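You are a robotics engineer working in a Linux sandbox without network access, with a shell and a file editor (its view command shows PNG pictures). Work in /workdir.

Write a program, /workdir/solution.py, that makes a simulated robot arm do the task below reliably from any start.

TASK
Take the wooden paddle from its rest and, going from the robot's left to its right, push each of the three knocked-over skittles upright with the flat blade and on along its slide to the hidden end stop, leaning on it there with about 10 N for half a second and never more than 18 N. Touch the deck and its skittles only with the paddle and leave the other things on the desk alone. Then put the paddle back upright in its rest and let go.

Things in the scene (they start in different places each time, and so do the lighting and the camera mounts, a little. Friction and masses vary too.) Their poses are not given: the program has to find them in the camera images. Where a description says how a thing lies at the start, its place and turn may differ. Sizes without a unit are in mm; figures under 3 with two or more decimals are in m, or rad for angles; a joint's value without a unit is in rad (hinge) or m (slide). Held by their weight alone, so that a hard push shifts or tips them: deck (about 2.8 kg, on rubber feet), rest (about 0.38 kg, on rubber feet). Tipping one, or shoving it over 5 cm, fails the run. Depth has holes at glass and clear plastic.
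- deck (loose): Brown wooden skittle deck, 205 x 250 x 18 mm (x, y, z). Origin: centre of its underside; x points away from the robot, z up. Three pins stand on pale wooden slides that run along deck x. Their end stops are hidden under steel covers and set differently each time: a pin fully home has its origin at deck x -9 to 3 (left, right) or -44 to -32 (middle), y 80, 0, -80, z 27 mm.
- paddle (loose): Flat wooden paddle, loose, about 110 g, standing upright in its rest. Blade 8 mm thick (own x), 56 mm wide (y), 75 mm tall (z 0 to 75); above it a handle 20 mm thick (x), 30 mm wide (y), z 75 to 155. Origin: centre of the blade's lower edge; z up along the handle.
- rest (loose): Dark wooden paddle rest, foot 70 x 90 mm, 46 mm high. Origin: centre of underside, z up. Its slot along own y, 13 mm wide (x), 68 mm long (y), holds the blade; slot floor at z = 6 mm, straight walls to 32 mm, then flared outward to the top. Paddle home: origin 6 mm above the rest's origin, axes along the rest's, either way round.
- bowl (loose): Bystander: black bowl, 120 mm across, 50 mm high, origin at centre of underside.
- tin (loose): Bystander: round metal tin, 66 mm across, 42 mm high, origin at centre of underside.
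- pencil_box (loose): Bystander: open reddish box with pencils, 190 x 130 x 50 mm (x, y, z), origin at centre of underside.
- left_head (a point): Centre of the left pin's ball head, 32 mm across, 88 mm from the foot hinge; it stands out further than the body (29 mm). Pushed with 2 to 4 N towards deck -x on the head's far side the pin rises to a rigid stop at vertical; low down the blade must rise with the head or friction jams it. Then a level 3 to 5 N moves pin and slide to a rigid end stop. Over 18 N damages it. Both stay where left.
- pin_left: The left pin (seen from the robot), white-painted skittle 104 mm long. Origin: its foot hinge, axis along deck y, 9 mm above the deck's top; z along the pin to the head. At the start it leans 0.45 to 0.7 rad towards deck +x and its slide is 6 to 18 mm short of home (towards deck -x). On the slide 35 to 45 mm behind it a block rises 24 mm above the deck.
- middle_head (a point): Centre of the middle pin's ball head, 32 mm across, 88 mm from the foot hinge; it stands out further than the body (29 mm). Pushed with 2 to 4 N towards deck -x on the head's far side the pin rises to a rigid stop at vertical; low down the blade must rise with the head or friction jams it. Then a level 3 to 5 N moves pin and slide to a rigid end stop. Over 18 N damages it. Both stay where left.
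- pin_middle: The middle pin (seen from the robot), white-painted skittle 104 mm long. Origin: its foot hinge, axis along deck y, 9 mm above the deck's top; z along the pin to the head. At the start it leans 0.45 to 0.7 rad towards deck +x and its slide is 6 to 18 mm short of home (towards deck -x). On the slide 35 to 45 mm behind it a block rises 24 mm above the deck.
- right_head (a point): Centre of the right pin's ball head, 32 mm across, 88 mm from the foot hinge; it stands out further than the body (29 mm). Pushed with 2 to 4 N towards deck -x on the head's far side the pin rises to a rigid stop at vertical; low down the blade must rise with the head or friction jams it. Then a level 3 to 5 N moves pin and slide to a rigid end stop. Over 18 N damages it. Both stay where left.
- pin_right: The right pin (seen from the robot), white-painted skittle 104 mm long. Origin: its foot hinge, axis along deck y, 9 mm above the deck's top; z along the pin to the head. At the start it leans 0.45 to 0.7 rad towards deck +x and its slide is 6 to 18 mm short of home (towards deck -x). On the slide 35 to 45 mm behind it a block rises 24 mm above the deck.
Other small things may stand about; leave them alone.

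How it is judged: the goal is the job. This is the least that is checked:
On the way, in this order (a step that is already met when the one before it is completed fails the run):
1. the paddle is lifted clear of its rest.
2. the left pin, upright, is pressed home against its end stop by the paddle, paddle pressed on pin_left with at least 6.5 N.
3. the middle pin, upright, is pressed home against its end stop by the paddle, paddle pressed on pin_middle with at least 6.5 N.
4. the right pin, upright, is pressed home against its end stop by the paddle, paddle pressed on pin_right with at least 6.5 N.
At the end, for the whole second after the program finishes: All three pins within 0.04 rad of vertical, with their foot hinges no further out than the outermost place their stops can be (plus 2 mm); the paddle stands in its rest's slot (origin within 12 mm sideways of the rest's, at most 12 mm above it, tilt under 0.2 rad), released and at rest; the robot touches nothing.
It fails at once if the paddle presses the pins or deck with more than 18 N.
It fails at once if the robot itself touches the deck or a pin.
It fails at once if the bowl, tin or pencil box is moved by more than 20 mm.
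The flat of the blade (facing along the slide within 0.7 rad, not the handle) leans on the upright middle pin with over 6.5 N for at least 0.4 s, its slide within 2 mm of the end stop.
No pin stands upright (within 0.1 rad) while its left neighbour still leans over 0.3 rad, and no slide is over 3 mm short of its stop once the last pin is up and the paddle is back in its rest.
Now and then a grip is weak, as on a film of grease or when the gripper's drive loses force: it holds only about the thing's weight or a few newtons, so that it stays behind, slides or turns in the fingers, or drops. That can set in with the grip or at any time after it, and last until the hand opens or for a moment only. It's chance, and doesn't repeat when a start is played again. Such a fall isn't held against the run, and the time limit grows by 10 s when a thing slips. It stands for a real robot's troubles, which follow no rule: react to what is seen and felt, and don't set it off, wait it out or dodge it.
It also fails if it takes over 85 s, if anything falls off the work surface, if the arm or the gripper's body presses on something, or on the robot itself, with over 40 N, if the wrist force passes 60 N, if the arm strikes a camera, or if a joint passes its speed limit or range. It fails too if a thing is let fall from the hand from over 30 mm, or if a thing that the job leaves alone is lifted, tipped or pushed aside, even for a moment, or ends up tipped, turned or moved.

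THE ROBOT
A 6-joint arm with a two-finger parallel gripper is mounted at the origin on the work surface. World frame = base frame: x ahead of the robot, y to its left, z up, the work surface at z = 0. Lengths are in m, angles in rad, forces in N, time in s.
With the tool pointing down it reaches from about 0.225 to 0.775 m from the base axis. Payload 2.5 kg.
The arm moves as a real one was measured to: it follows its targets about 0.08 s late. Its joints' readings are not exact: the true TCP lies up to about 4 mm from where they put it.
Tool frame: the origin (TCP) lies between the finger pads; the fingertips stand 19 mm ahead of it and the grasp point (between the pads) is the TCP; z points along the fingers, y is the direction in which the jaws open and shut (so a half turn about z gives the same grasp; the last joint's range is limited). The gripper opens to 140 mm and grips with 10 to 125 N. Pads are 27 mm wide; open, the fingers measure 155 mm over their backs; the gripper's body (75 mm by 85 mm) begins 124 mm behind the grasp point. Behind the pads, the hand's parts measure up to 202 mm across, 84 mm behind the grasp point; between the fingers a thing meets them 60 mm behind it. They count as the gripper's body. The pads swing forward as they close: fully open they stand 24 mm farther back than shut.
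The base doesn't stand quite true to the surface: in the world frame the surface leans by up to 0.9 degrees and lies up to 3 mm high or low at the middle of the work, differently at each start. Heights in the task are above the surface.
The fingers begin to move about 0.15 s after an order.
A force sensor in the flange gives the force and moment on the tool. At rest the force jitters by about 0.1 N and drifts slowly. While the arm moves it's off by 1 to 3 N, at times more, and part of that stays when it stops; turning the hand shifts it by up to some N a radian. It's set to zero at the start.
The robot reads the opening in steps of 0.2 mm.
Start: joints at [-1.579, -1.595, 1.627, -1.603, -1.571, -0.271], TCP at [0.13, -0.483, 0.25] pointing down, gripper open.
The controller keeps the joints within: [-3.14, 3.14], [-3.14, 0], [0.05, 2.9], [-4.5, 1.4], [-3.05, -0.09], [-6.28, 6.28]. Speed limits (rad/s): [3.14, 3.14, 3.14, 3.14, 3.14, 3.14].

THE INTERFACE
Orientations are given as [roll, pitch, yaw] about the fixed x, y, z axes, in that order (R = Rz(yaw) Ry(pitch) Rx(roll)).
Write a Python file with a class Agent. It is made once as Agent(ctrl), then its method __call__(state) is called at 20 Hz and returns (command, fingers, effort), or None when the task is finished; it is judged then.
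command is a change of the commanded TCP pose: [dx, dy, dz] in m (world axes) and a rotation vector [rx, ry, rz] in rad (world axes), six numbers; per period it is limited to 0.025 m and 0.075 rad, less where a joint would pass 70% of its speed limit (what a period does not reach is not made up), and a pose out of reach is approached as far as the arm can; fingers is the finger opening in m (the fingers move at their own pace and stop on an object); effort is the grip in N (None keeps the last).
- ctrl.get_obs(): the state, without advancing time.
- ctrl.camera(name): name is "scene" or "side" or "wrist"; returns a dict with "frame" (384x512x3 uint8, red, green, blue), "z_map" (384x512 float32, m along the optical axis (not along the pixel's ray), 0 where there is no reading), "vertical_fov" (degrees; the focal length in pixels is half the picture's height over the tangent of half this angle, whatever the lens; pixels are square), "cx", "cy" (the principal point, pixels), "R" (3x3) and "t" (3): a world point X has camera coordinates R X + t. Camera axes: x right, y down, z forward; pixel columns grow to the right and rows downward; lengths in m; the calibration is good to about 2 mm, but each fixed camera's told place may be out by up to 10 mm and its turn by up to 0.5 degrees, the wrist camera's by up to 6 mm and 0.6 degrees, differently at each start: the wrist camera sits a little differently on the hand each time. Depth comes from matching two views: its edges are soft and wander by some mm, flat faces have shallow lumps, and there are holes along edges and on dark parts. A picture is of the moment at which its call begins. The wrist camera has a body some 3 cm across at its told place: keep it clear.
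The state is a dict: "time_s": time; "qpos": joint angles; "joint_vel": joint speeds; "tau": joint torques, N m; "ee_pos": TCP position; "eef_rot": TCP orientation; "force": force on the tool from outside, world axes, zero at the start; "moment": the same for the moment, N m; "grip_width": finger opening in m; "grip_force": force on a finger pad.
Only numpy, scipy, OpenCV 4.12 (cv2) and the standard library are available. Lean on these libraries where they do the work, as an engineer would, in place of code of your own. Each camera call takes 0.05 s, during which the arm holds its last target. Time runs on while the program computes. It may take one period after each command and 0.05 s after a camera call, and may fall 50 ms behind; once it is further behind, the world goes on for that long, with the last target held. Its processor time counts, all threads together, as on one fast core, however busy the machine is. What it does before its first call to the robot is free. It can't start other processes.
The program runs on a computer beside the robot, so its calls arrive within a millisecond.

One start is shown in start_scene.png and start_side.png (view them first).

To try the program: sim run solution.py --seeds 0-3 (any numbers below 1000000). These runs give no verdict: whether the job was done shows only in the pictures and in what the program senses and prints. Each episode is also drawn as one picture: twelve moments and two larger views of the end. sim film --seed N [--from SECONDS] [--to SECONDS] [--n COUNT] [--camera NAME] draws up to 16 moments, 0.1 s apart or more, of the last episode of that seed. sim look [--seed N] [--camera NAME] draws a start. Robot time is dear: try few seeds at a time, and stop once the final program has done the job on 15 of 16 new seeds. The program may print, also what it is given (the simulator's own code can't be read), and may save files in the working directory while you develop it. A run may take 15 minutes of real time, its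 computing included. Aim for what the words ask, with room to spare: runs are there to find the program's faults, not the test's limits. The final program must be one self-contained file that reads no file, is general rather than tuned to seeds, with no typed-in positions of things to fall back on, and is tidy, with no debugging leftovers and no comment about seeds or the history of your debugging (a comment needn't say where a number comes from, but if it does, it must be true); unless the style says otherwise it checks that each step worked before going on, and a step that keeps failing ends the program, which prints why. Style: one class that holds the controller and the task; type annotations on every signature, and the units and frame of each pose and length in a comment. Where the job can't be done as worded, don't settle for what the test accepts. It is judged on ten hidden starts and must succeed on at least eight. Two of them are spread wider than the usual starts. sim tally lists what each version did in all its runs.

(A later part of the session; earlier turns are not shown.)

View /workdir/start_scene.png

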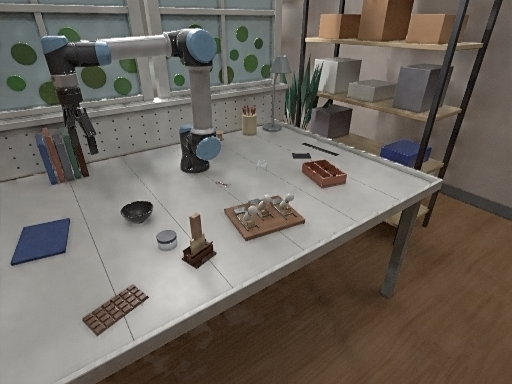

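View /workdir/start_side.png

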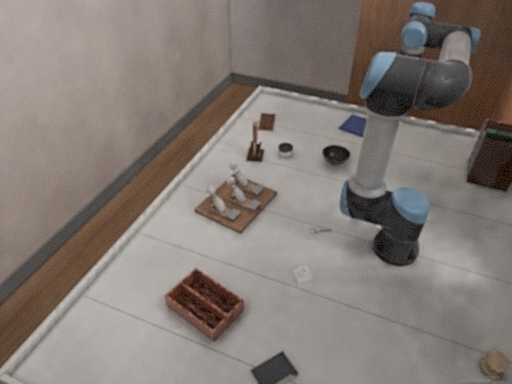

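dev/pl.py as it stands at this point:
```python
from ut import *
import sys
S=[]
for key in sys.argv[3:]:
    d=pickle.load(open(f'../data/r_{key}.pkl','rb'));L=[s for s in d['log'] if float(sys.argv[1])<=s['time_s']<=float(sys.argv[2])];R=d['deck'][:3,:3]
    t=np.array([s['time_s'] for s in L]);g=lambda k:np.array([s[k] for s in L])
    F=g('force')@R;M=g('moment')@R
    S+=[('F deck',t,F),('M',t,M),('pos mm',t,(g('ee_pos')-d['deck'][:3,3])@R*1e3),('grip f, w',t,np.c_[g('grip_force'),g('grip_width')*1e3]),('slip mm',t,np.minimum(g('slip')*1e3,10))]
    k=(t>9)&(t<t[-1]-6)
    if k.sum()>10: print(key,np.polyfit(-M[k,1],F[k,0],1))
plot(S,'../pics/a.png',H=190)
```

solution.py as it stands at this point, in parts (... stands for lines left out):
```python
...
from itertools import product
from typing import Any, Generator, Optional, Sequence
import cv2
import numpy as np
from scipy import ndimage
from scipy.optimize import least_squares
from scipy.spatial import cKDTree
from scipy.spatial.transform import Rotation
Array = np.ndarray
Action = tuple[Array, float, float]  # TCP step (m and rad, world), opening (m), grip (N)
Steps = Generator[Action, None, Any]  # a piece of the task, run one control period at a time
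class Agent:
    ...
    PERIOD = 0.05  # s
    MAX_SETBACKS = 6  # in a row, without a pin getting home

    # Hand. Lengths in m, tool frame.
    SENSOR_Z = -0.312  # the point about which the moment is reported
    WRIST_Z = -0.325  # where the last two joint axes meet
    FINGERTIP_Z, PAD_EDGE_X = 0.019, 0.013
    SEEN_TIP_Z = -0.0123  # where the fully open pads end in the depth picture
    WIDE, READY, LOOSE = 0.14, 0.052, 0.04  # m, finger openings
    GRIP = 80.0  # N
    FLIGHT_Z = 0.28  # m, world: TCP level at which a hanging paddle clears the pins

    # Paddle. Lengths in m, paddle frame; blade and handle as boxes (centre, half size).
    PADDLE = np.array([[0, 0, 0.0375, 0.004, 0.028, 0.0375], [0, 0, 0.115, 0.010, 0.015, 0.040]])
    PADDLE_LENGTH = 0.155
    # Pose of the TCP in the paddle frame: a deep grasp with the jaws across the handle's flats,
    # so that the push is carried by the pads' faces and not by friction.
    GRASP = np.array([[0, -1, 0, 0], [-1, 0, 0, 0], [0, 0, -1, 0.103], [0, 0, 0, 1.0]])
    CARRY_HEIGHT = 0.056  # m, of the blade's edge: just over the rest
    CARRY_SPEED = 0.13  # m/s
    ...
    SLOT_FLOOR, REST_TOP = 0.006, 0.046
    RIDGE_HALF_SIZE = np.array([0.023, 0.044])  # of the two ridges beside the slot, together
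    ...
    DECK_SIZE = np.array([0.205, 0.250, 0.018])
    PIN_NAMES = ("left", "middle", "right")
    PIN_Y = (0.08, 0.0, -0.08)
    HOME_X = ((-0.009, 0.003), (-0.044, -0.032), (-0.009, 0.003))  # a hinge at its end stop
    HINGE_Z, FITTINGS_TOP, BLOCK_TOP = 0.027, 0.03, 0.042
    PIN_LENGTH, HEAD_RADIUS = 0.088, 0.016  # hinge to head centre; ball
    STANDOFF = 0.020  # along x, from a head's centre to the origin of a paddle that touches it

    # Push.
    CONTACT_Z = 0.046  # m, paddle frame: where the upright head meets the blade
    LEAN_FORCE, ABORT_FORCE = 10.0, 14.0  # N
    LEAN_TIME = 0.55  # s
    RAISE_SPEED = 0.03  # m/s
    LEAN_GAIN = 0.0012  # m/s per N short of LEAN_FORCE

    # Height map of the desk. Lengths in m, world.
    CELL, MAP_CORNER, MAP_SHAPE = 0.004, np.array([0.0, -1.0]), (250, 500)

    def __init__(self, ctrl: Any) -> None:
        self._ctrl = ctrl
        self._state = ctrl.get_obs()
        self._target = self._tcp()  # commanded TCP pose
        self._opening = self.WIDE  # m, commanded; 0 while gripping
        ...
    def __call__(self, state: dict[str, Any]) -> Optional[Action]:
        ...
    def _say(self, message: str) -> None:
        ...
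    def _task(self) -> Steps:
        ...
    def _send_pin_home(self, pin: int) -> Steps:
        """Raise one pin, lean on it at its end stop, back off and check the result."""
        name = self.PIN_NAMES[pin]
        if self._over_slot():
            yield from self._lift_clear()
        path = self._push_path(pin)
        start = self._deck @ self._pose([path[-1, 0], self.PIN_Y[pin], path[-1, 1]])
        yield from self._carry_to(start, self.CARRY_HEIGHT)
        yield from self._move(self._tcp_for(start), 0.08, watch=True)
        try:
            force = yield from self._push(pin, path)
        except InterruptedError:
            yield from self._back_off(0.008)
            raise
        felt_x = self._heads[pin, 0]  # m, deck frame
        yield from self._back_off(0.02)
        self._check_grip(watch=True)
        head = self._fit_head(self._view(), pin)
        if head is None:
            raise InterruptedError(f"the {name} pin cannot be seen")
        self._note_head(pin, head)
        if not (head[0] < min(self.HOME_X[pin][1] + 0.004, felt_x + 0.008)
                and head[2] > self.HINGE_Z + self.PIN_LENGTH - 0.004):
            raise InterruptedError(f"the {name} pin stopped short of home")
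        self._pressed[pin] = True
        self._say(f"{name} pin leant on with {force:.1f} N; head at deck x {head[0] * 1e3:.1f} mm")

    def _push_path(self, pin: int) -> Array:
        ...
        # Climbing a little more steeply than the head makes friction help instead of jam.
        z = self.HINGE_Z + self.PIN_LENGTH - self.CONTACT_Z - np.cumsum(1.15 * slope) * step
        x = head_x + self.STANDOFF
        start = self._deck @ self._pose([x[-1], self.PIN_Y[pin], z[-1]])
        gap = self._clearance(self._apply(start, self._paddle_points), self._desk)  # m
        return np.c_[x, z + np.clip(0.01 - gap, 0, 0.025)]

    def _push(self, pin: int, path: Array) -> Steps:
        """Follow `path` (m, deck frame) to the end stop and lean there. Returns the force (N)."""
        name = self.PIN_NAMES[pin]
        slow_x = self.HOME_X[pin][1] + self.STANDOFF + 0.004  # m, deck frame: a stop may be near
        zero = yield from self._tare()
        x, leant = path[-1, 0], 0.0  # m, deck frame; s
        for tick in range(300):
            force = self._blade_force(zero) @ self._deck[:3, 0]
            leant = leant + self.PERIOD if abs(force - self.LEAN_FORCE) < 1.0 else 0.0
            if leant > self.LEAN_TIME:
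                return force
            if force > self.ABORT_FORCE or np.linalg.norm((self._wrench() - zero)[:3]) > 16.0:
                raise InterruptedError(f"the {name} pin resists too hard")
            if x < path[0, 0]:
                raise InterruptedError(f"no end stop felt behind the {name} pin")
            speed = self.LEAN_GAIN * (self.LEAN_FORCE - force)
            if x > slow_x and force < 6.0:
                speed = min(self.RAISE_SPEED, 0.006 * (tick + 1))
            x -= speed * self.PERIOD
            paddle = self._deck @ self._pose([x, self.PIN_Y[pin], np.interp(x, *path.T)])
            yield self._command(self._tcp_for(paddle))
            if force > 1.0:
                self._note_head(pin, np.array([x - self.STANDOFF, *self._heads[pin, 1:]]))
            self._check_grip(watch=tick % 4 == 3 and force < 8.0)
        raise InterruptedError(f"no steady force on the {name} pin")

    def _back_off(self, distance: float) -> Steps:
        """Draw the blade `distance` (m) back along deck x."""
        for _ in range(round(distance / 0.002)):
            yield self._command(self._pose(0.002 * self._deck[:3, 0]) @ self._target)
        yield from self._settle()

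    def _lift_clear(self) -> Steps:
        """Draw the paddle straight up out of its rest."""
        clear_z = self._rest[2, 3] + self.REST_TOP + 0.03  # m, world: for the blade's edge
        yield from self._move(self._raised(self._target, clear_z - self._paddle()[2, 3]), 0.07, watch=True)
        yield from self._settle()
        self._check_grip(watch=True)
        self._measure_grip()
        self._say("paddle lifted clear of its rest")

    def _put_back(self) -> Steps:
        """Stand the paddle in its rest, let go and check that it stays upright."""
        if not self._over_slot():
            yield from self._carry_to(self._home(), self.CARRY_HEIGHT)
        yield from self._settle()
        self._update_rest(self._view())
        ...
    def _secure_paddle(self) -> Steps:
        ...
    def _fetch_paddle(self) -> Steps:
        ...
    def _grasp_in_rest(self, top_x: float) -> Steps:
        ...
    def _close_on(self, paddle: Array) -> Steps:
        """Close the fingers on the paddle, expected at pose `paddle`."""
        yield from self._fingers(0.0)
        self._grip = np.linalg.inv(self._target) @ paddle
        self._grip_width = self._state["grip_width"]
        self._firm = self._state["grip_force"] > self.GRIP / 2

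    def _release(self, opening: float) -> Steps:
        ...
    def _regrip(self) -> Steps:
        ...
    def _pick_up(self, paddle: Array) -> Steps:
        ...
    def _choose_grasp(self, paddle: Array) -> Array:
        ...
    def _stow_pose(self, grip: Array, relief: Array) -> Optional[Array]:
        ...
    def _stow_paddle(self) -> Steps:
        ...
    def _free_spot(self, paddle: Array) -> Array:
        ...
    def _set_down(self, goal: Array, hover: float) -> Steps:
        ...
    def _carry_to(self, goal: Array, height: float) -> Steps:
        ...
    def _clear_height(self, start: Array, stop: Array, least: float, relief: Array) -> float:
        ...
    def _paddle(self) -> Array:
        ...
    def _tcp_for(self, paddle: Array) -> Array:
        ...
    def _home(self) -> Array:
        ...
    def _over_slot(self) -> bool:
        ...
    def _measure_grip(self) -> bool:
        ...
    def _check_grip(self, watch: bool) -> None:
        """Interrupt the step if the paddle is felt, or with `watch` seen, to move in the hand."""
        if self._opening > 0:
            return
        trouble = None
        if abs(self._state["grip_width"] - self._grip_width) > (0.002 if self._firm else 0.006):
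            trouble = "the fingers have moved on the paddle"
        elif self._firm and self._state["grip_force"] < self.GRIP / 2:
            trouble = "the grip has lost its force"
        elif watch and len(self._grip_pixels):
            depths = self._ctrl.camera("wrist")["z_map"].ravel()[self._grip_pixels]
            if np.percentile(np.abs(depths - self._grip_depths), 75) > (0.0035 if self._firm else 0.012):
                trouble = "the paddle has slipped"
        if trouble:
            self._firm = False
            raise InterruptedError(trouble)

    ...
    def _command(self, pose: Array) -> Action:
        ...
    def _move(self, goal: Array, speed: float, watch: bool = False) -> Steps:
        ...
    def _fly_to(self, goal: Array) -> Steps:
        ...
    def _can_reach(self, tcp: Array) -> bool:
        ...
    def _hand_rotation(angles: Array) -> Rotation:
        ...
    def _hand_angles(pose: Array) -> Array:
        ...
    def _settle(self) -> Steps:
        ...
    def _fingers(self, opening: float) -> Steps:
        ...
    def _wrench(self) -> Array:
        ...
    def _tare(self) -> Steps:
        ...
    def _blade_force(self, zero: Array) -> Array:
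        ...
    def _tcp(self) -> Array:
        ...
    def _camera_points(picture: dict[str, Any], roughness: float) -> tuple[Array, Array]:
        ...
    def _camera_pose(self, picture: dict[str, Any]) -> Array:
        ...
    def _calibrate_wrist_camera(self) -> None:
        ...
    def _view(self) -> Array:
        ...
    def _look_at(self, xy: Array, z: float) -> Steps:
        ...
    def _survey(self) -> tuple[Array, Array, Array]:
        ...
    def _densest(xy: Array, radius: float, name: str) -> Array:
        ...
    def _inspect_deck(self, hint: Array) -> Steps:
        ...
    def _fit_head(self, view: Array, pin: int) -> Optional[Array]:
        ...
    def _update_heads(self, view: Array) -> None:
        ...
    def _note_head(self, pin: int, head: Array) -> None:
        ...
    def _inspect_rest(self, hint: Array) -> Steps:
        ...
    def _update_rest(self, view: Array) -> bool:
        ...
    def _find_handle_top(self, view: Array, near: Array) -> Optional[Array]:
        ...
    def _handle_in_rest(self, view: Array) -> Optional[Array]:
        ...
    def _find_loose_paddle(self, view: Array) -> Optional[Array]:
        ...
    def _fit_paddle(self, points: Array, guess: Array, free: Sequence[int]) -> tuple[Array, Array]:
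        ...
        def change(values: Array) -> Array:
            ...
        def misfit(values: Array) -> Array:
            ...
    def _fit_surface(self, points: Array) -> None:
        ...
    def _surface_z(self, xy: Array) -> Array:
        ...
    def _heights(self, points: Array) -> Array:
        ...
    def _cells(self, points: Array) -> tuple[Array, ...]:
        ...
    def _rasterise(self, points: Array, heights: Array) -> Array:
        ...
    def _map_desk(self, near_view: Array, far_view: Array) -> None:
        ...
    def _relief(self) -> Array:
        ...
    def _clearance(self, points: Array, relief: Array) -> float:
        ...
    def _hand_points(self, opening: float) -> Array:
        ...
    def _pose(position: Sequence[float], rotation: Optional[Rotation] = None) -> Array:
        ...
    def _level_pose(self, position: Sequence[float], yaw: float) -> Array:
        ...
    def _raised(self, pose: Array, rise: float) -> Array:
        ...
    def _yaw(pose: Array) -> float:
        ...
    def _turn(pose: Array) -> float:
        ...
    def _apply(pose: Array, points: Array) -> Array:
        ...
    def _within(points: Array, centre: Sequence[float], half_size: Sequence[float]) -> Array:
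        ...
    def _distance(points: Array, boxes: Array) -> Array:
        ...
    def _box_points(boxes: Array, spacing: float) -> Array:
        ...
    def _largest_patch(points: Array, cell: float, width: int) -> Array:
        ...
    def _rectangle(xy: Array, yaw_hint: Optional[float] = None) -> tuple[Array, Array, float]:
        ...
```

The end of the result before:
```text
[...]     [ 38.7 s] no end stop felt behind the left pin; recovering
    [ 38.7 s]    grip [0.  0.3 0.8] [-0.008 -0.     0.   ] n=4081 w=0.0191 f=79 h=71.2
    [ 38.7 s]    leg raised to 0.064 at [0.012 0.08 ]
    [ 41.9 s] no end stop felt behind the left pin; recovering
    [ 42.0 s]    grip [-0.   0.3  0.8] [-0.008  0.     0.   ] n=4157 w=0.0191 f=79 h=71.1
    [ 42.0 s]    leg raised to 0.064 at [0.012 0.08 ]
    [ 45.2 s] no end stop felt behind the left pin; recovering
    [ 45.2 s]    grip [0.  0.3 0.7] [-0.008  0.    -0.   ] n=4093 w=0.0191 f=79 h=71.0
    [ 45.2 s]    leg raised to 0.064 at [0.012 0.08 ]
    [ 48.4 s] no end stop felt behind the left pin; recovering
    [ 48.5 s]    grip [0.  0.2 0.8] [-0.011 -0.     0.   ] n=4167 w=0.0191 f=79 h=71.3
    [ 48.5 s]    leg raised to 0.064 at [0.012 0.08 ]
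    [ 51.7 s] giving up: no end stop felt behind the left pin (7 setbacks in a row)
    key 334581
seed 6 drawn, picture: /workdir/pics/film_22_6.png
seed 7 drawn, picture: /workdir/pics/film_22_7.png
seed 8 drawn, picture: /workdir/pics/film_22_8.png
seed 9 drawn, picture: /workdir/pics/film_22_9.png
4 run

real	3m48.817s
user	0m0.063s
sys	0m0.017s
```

```bash
cd /workdir/dev; python3 pl.py 6 40 296351 334581
```

View /workdir/pics/a.png

View /workdir/pics/film_22_8.png

```text
296351 [ 2.80283148 -0.67673476]
334581 [ 2.70532272 -0.55057139]
```

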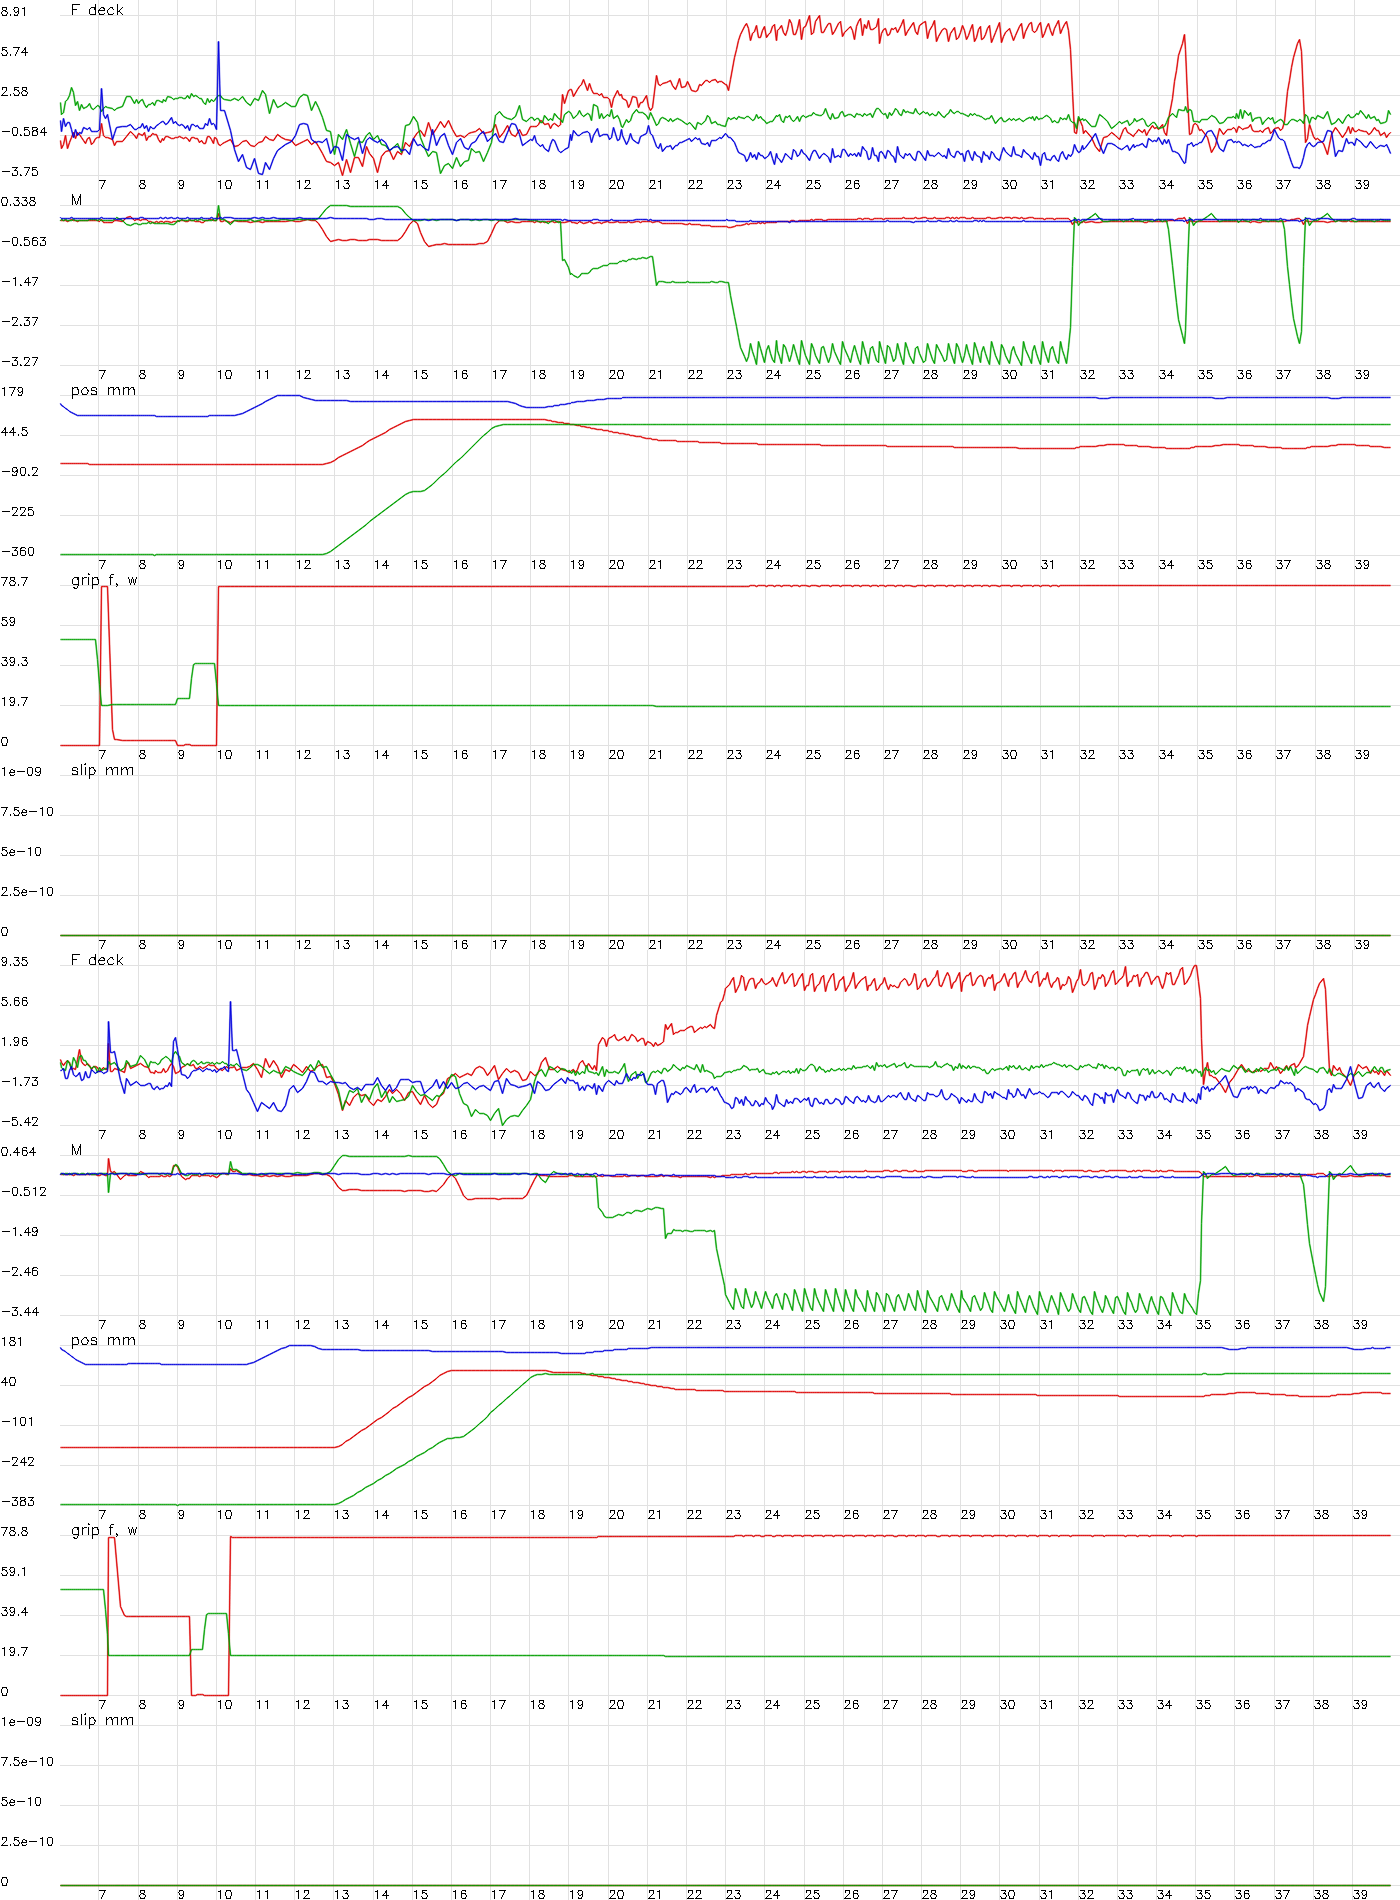

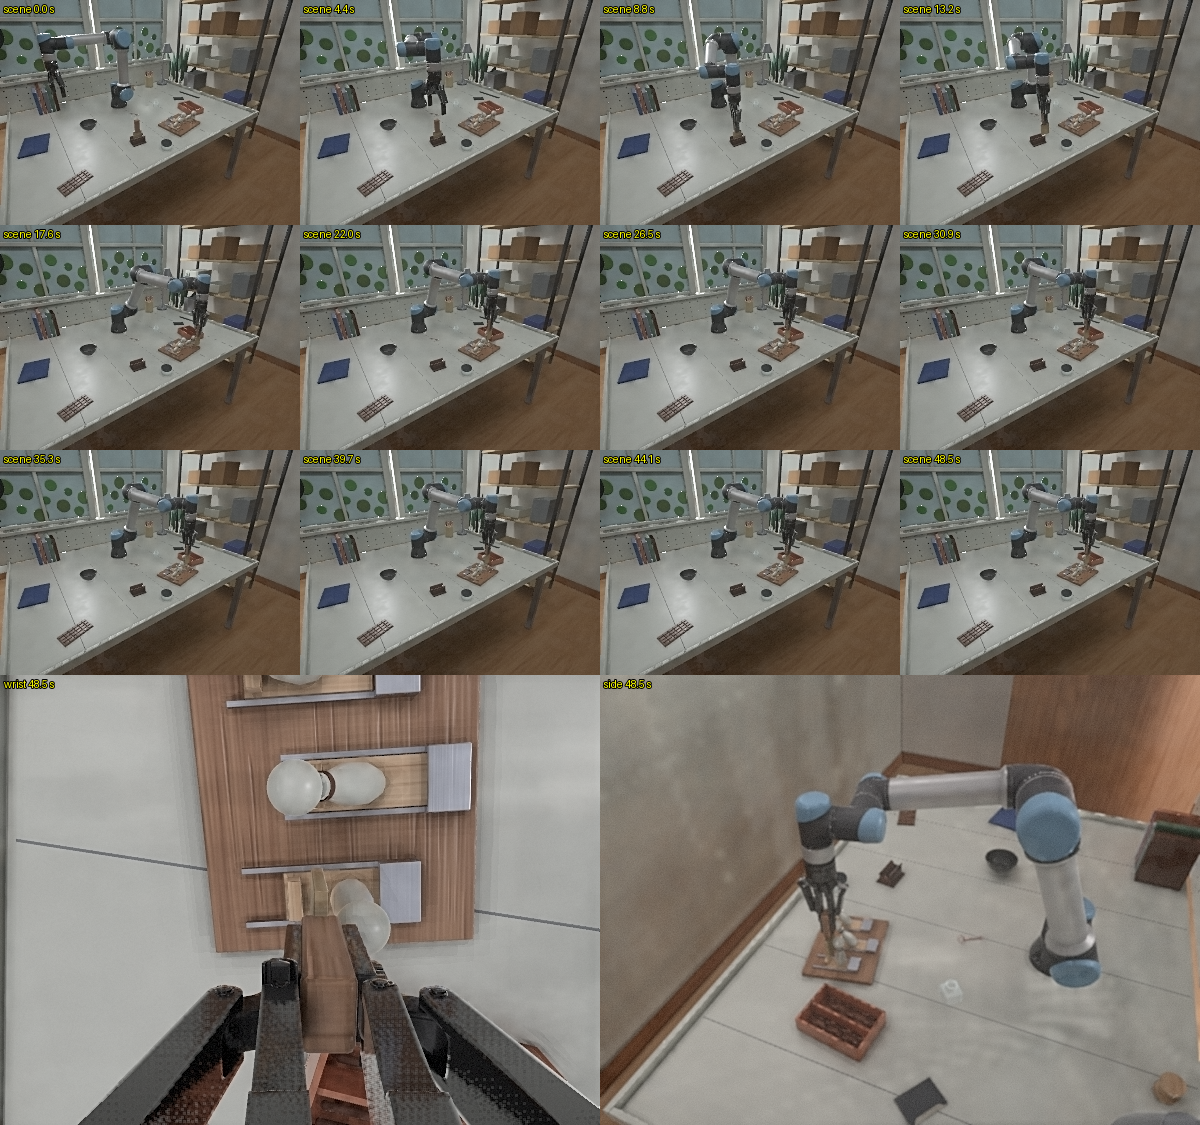

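```bash
cd /workdir; python3 - <<'E'
s=open('solution.py').read()
a=s.index("    def _push(self"); b=s.index("    def _back_off")
s=s[:a]+'''    def _push(self, pin: int, path: Array) -> Steps:
        """Follow `path` (m, deck frame) to the end stop and lean there. Returns the force (N).

        On a smooth desk the deck itself slides at about LEAN_FORCE. So the blade also bears
        down on the head, which loads the deck's feet, and the lean is cut short if it still does.
        """
        name = self.PIN_NAMES[pin]
        slow_x = self.HOME_X[pin][1] + self.STANDOFF + 0.004  # m, deck frame: a stop may be near
        zero = yield from self._tare()
        x, sink = path[-1, 0], 0.0  # m, deck frame: along the path, and below it
        lean_ticks = round(self.LEAN_TIME / self.PERIOD)
        at_stop = []  # N, the forces since they passed what the slide takes
        for tick in range(300):
            force = self._blade_force(zero) @ self._deck[:3, 0]
            reading = (self._wrench() - zero)[:3]  # N, world
            if force > self.ABORT_FORCE or np.linalg.norm(reading) > 16.0:
                raise InterruptedError(f"the {name} pin resists too hard")
            if x < path[0, 0]:
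                raise InterruptedError(f"no end stop felt behind the {name} pin")
            at_stop = at_stop + [force] if force > self.STOP_FORCE else []
            lean = np.array(at_stop[-lean_ticks:])
            if len(lean) == lean_ticks and np.abs(lean - self.LEAN_FORCE).max() < 1.0:
                return lean.mean()
            if len(at_stop) > 3 * lean_ticks:
                self._say(f"the deck gives way at {max(at_stop):.1f} N; not pushing harder")
                return lean.mean()
            if x > slow_x and not at_stop:
                speed = min(self.RAISE_SPEED, 0.006 * (tick + 1))
            else:
                speed = self.LEAN_GAIN * (self.LEAN_FORCE - force)
            if x <= slow_x:
                sink += self.BEAR_GAIN * (self.BEAR_SHARE * force - reading[2]) * self.PERIOD
                sink = np.clip(sink, 0, 0.006)
            x -= speed * self.PERIOD
            paddle = self._deck @ self._pose([x, self.PIN_Y[pin], np.interp(x, *path.T) - sink])
            yield self._command(self._tcp_for(paddle))
            if force > 1.0:
                self._note_head(pin, np.array([x - self.STANDOFF, *self._heads[pin, 1:]]))
            self._check_grip(watch=tick % 4 == 3 and not at_stop)
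        raise InterruptedError(f"no steady force on the {name} pin")

'''+s[b:]
s=s.replace('''    LEAN_FORCE, ABORT_FORCE = 10.0, 14.0  # N
    LEAN_TIME = 0.55  # s
''','''    STOP_FORCE, LEAN_FORCE, ABORT_FORCE = 6.0, 10.0, 14.0  # N, along the slide
    LEAN_TIME = 0.6  # s
''').replace('''short of LEAN_FORCE
''','''short of LEAN_FORCE
    BEAR_SHARE = 0.45  # downward force as a share of the push
    BEAR_GAIN = 0.0005  # m/s per N short of that
''')
s=s.replace("    GRIP = 80.0  # N\n","    GRIP, WEAK_GRIP = 80.0, 60.0  # N: as ordered, and the least that counts as firm\n").replace("self.GRIP / 2","self.WEAK_GRIP")
s=s.replace('''        if np.linalg.norm(goal[:2, 3] - start[:2, 3]) > 0.06 or min(start[2, 2], goal[2, 2]) > -0.99 \\
                or max(start[2, 2], goal[2, 2]) > -0.99:
''','''        slanted = max(start[2, 2], goal[2, 2]) > -np.cos(0.15)
        if slanted or np.linalg.norm(goal[:2, 3] - start[:2, 3]) > 0.06:
''')
s=s.replace('''        self._pressed[pin] = True
''','''        self._pressed[pin] = True
''')
open('solution.py','w').write(s)
E
time sim run dev/logged.py --seeds 8-11; cd dev; python3 pl.py 10 45 296351 334581
```

View /workdir/pics/a.png

```text
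seed 8: ran (50.7 s, 0.05 s of it while the program computed)
  peaks (forces smoothed over 0.04 s; joint_speed as a share of its limit): {'wrist_N': 9.76, 'joint_speed': 0.37}
  printed:
    [  7.2 s]    grip [-0.   0.8  0.2] [-0.011 -0.    -0.   ] n=4236 w=0.0193 f=78 h=6.0
    [  8.7 s]    grip [-0.   2.   0.1] [-0.001  0.     0.   ] n=4038 w=0.0193 f=78 h=75.8
    [  8.7 s] paddle lifted clear of its rest
    [ 21.9 s] left pin leant on with 9.6 N; head at deck x -2.9 mm
    [ 30.6 s] middle pin leant on with 9.7 N; head at deck x -32.6 mm
    [ 39.4 s] right pin leant on with 9.7 N; head at deck x 4.4 mm
    [ 42.8 s]    grip [-0.   1.8  0.1] [-0.003  0.    -0.   ] n=4140 w=0.0191 f=79 h=56.0
    [ 47.3 s]    grip [0.  1.8 0.2] [-0.003  0.     0.   ] n=4294 w=0.0191 f=79 h=6.2
    [ 49.4 s] done; the paddle is back, tilted 0.01 rad
    key 296351
seed 9: ran (50.56 s, 0.21 s of it while the program computed)
  peaks (forces smoothed over 0.04 s; joint_speed as a share of its limit): {'wrist_N': 9.69, 'joint_speed': 0.39}
  printed:
    [  7.5 s]    grip [-0.   0.6  0.7] [-0.011 -0.     0.   ] n=4328 w=0.0193 f=78 h=6.6
    [  9.0 s]    grip [0.  1.1 0.7] [-0.008  0.    -0.   ] n=4144 w=0.0193 f=78 h=75.9
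    [  9.0 s] paddle lifted clear of its rest
    [  9.0 s]    leg raised to 0.059 at [ 0.092 -0.145]
    [ 21.6 s] left pin leant on with 9.7 N; head at deck x 0.7 mm
    [ 29.5 s] middle pin leant on with 9.6 N; head at deck x -37.3 mm
    [ 38.6 s] right pin leant on with 9.6 N; head at deck x -0.5 mm
    [ 42.8 s]    grip [0.  0.9 0.7] [-0.01 -0.    0.  ] n=4152 w=0.0191 f=79 h=55.9
    [ 47.2 s]    grip [-0.   0.7  0.7] [-0.011 -0.    -0.   ] n=4258 w=0.0191 f=79 h=7.1
    [ 49.2 s] done; the paddle is back, tilted 0.01 rad
    key 334581
seed 10: stopped at 105.01 s: out of time (105.01 s, 0.58 s of it while the program computed)
  peaks (forces smoothed over 0.04 s; joint_speed as a share of its limit): {'wrist_N': 8.06, 'joint_speed': 0.5}
  printed:
    [  7.0 s]    grip [-0.   1.1  0.3] [ 0.005 -0.     0.   ] n=4018 w=0.0193 f=78 h=6.0
    [  7.1 s] the grip has lost its force; recovering
    [  7.2 s]    grip [ 0.   1.3 -0.1] [ 0.007 -0.    -0.   ] n=4056 w=0.0200 f=3 h=6.2
    [  7.3 s]    grip [-0.   1.  -0.2] [ 0.004 -0.     0.   ] n=3967 w=0.0200 f=3 h=6.1
    [  8.5 s]    grip [0.  1.6 3. ] [ 0.006 -0.    -0.   ] n=4123 w=0.0200 f=3 h=5.8
    [  9.8 s] paddle gripped afresh
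    [  9.9 s]    grip [-0.   0.9  0.2] [ 0.003 -0.     0.   ] n=4041 w=0.0193 f=78 h=6.0
    [ 11.4 s]    grip [0.  1.3 0.2] [0.007 0.    0.   ] n=3883 w=0.0193 f=78 h=75.8
    [ 11.4 s] paddle lifted clear of its rest
    [ 12.9 s] the grip has lost its force; recovering
    [ 13.1 s]    grip [-0.   4.9 -3. ] [ 0.03  0.   -0.  ] n=3587 w=0.0193 f=78 h=52.8
    [ 14.9 s] paddle gripped afresh
    [ 16.9 s] picking the paddle up at [ 0.514 -0.149  0.002] m
    [ 23.0 s]    grip [   0.  -103.1   88.5] [-1.212 -1.212 -1.208] n=7050 w=0.0255 f=79 h=2.2
    [ 28.5 s]    grip [   0.  -102.6   88.1] [-1.208 -1.208 -1.21 ] n=7260 w=0.0255 f=79 h=26.1
    [ 30.8 s]    grip [   0.  -103.6   87.9] [-1.207 -1.207 -1.211] n=7133 w=0.0255 f=79 h=11.9
    [ 36.0 s] picking the paddle up at [ 0.469 -0.177  0.009] m
    [ 42.9 s]    grip [ -0.  -99.1  56.9] [-1.006 -1.006 -1.326] n=6765 w=0.0253 f=79 h=7.2
    [ 48.0 s]    grip [ -0.  -99.2  57. ] [-1.007 -1.007 -1.325] n=6675 w=0.0253 f=79 h=26.6
    [ 50.3 s]    grip [ -0.  -98.4  56.7] [-1.004 -1.004 -1.327] n=6695 w=0.0253 f=79 h=10.5
    [ 55.5 s] picking the paddle up at [ 0.468 -0.193  0.009] m
    [ 62.3 s]    grip [  0.  -98.9  57.1] [-1.007 -1.007 -1.326] n=6711 w=0.0253 f=79 h=7.0
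    [ 67.3 s]    grip [ -0.  -98.5  57.4] [-1.009 -1.009 -1.325] n=6764 w=0.0253 f=79 h=26.8
    [ 69.7 s]    grip [  0.  -97.5  57.6] [-1.009 -1.009 -1.325] n=6739 w=0.0253 f=79 h=10.9
    [ 74.9 s] picking the paddle up at [ 0.466 -0.193  0.009] m
    [ 81.6 s]    grip [  -0.  -100.1   56.9] [-1.006 -1.006 -1.326] n=6654 w=0.0253 f=79 h=7.2
    [ 86.5 s]    grip [   0.  -101.1   56.7] [-1.007 -1.007 -1.325] n=6684 w=0.0253 f=79 h=26.7
    [ 88.9 s]    grip [  -0.  -100.8   56.4] [-1.005 -1.005 -1.327] n=6744 w=0.0253 f=79 h=10.6
    [ 94.0 s] picking the paddle up at [ 0.466 -0.195  0.009] m
    [100.8 s]    grip [  0.  -98.2  57.5] [-1.008 -1.008 -1.325] n=6656 w=0.0253 f=80 h=7.3
seed 11: ran (55.26 s, 0.26 s of it while the program computed)
  peaks (forces smoothed over 0.04 s; joint_speed as a share of its limit): {'wrist_N': 9.72, 'joint_speed': 0.42}
  printed:
    [  7.5 s]    grip [-0.   0.1 -0.8] [-0. -0.  0.] n=4077 w=0.0193 f=78 h=5.1
    [  7.7 s] the grip has lost its force; recovering
    [  7.8 s]    grip [-0.  -0.2 -1.1] [-0.003  0.    -0.   ] n=4041 w=0.0200 f=4 h=5.3
    [  7.9 s]    grip [ 0.  -0.  -1.2] [-0.002  0.     0.   ] n=4109 w=0.0200 f=4 h=5.3
    [  9.0 s]    grip [-0.  -0.5  0.7] [-0.007 -0.    -0.   ] n=4182 w=0.0200 f=4 h=4.9
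    [ 10.3 s] paddle gripped afresh
    [ 10.3 s]    grip [ 0.  -0.4 -0.8] [-0.005 -0.     0.   ] n=4177 w=0.0193 f=78 h=5.2
    [ 12.0 s]    grip [ 0.  -0.2 -0.8] [-0.004  0.    -0.   ] n=3992 w=0.0193 f=78 h=75.9
    [ 12.0 s] paddle lifted clear of its rest
    [ 25.3 s] left pin leant on with 9.7 N; head at deck x -1.1 mm
    [ 33.5 s] middle pin leant on with 9.6 N; head at deck x -34.4 mm
    [ 42.9 s] right pin leant on with 9.6 N; head at deck x 1.4 mm
    [ 47.1 s]    grip [-0.   0.2 -0.8] [-0.  0.  0.] n=3929 w=0.0191 f=79 h=56.0
    [ 51.9 s]    grip [-0.  -0.4 -0.8] [-0.004  0.    -0.   ] n=4166 w=0.0191 f=79 h=5.4
    [ 53.9 s] done; the paddle is back, tilted 0.01 rad
    key 292617
seed 8 drawn, picture: /workdir/pics/film_26_8.png
seed 9 drawn, picture: /workdir/pics/film_26_9.png
seed 10 drawn, picture: /workdir/pics/film_26_10.png
seed 11 drawn, picture: /workdir/pics/film_26_11.png
4 run
296351 [ 2.66535902 -0.37724436]
334581 [ 2.80333107 -0.60603762]

real	9m42.698s
user	0m0.037s
sys	0m0.009s
```

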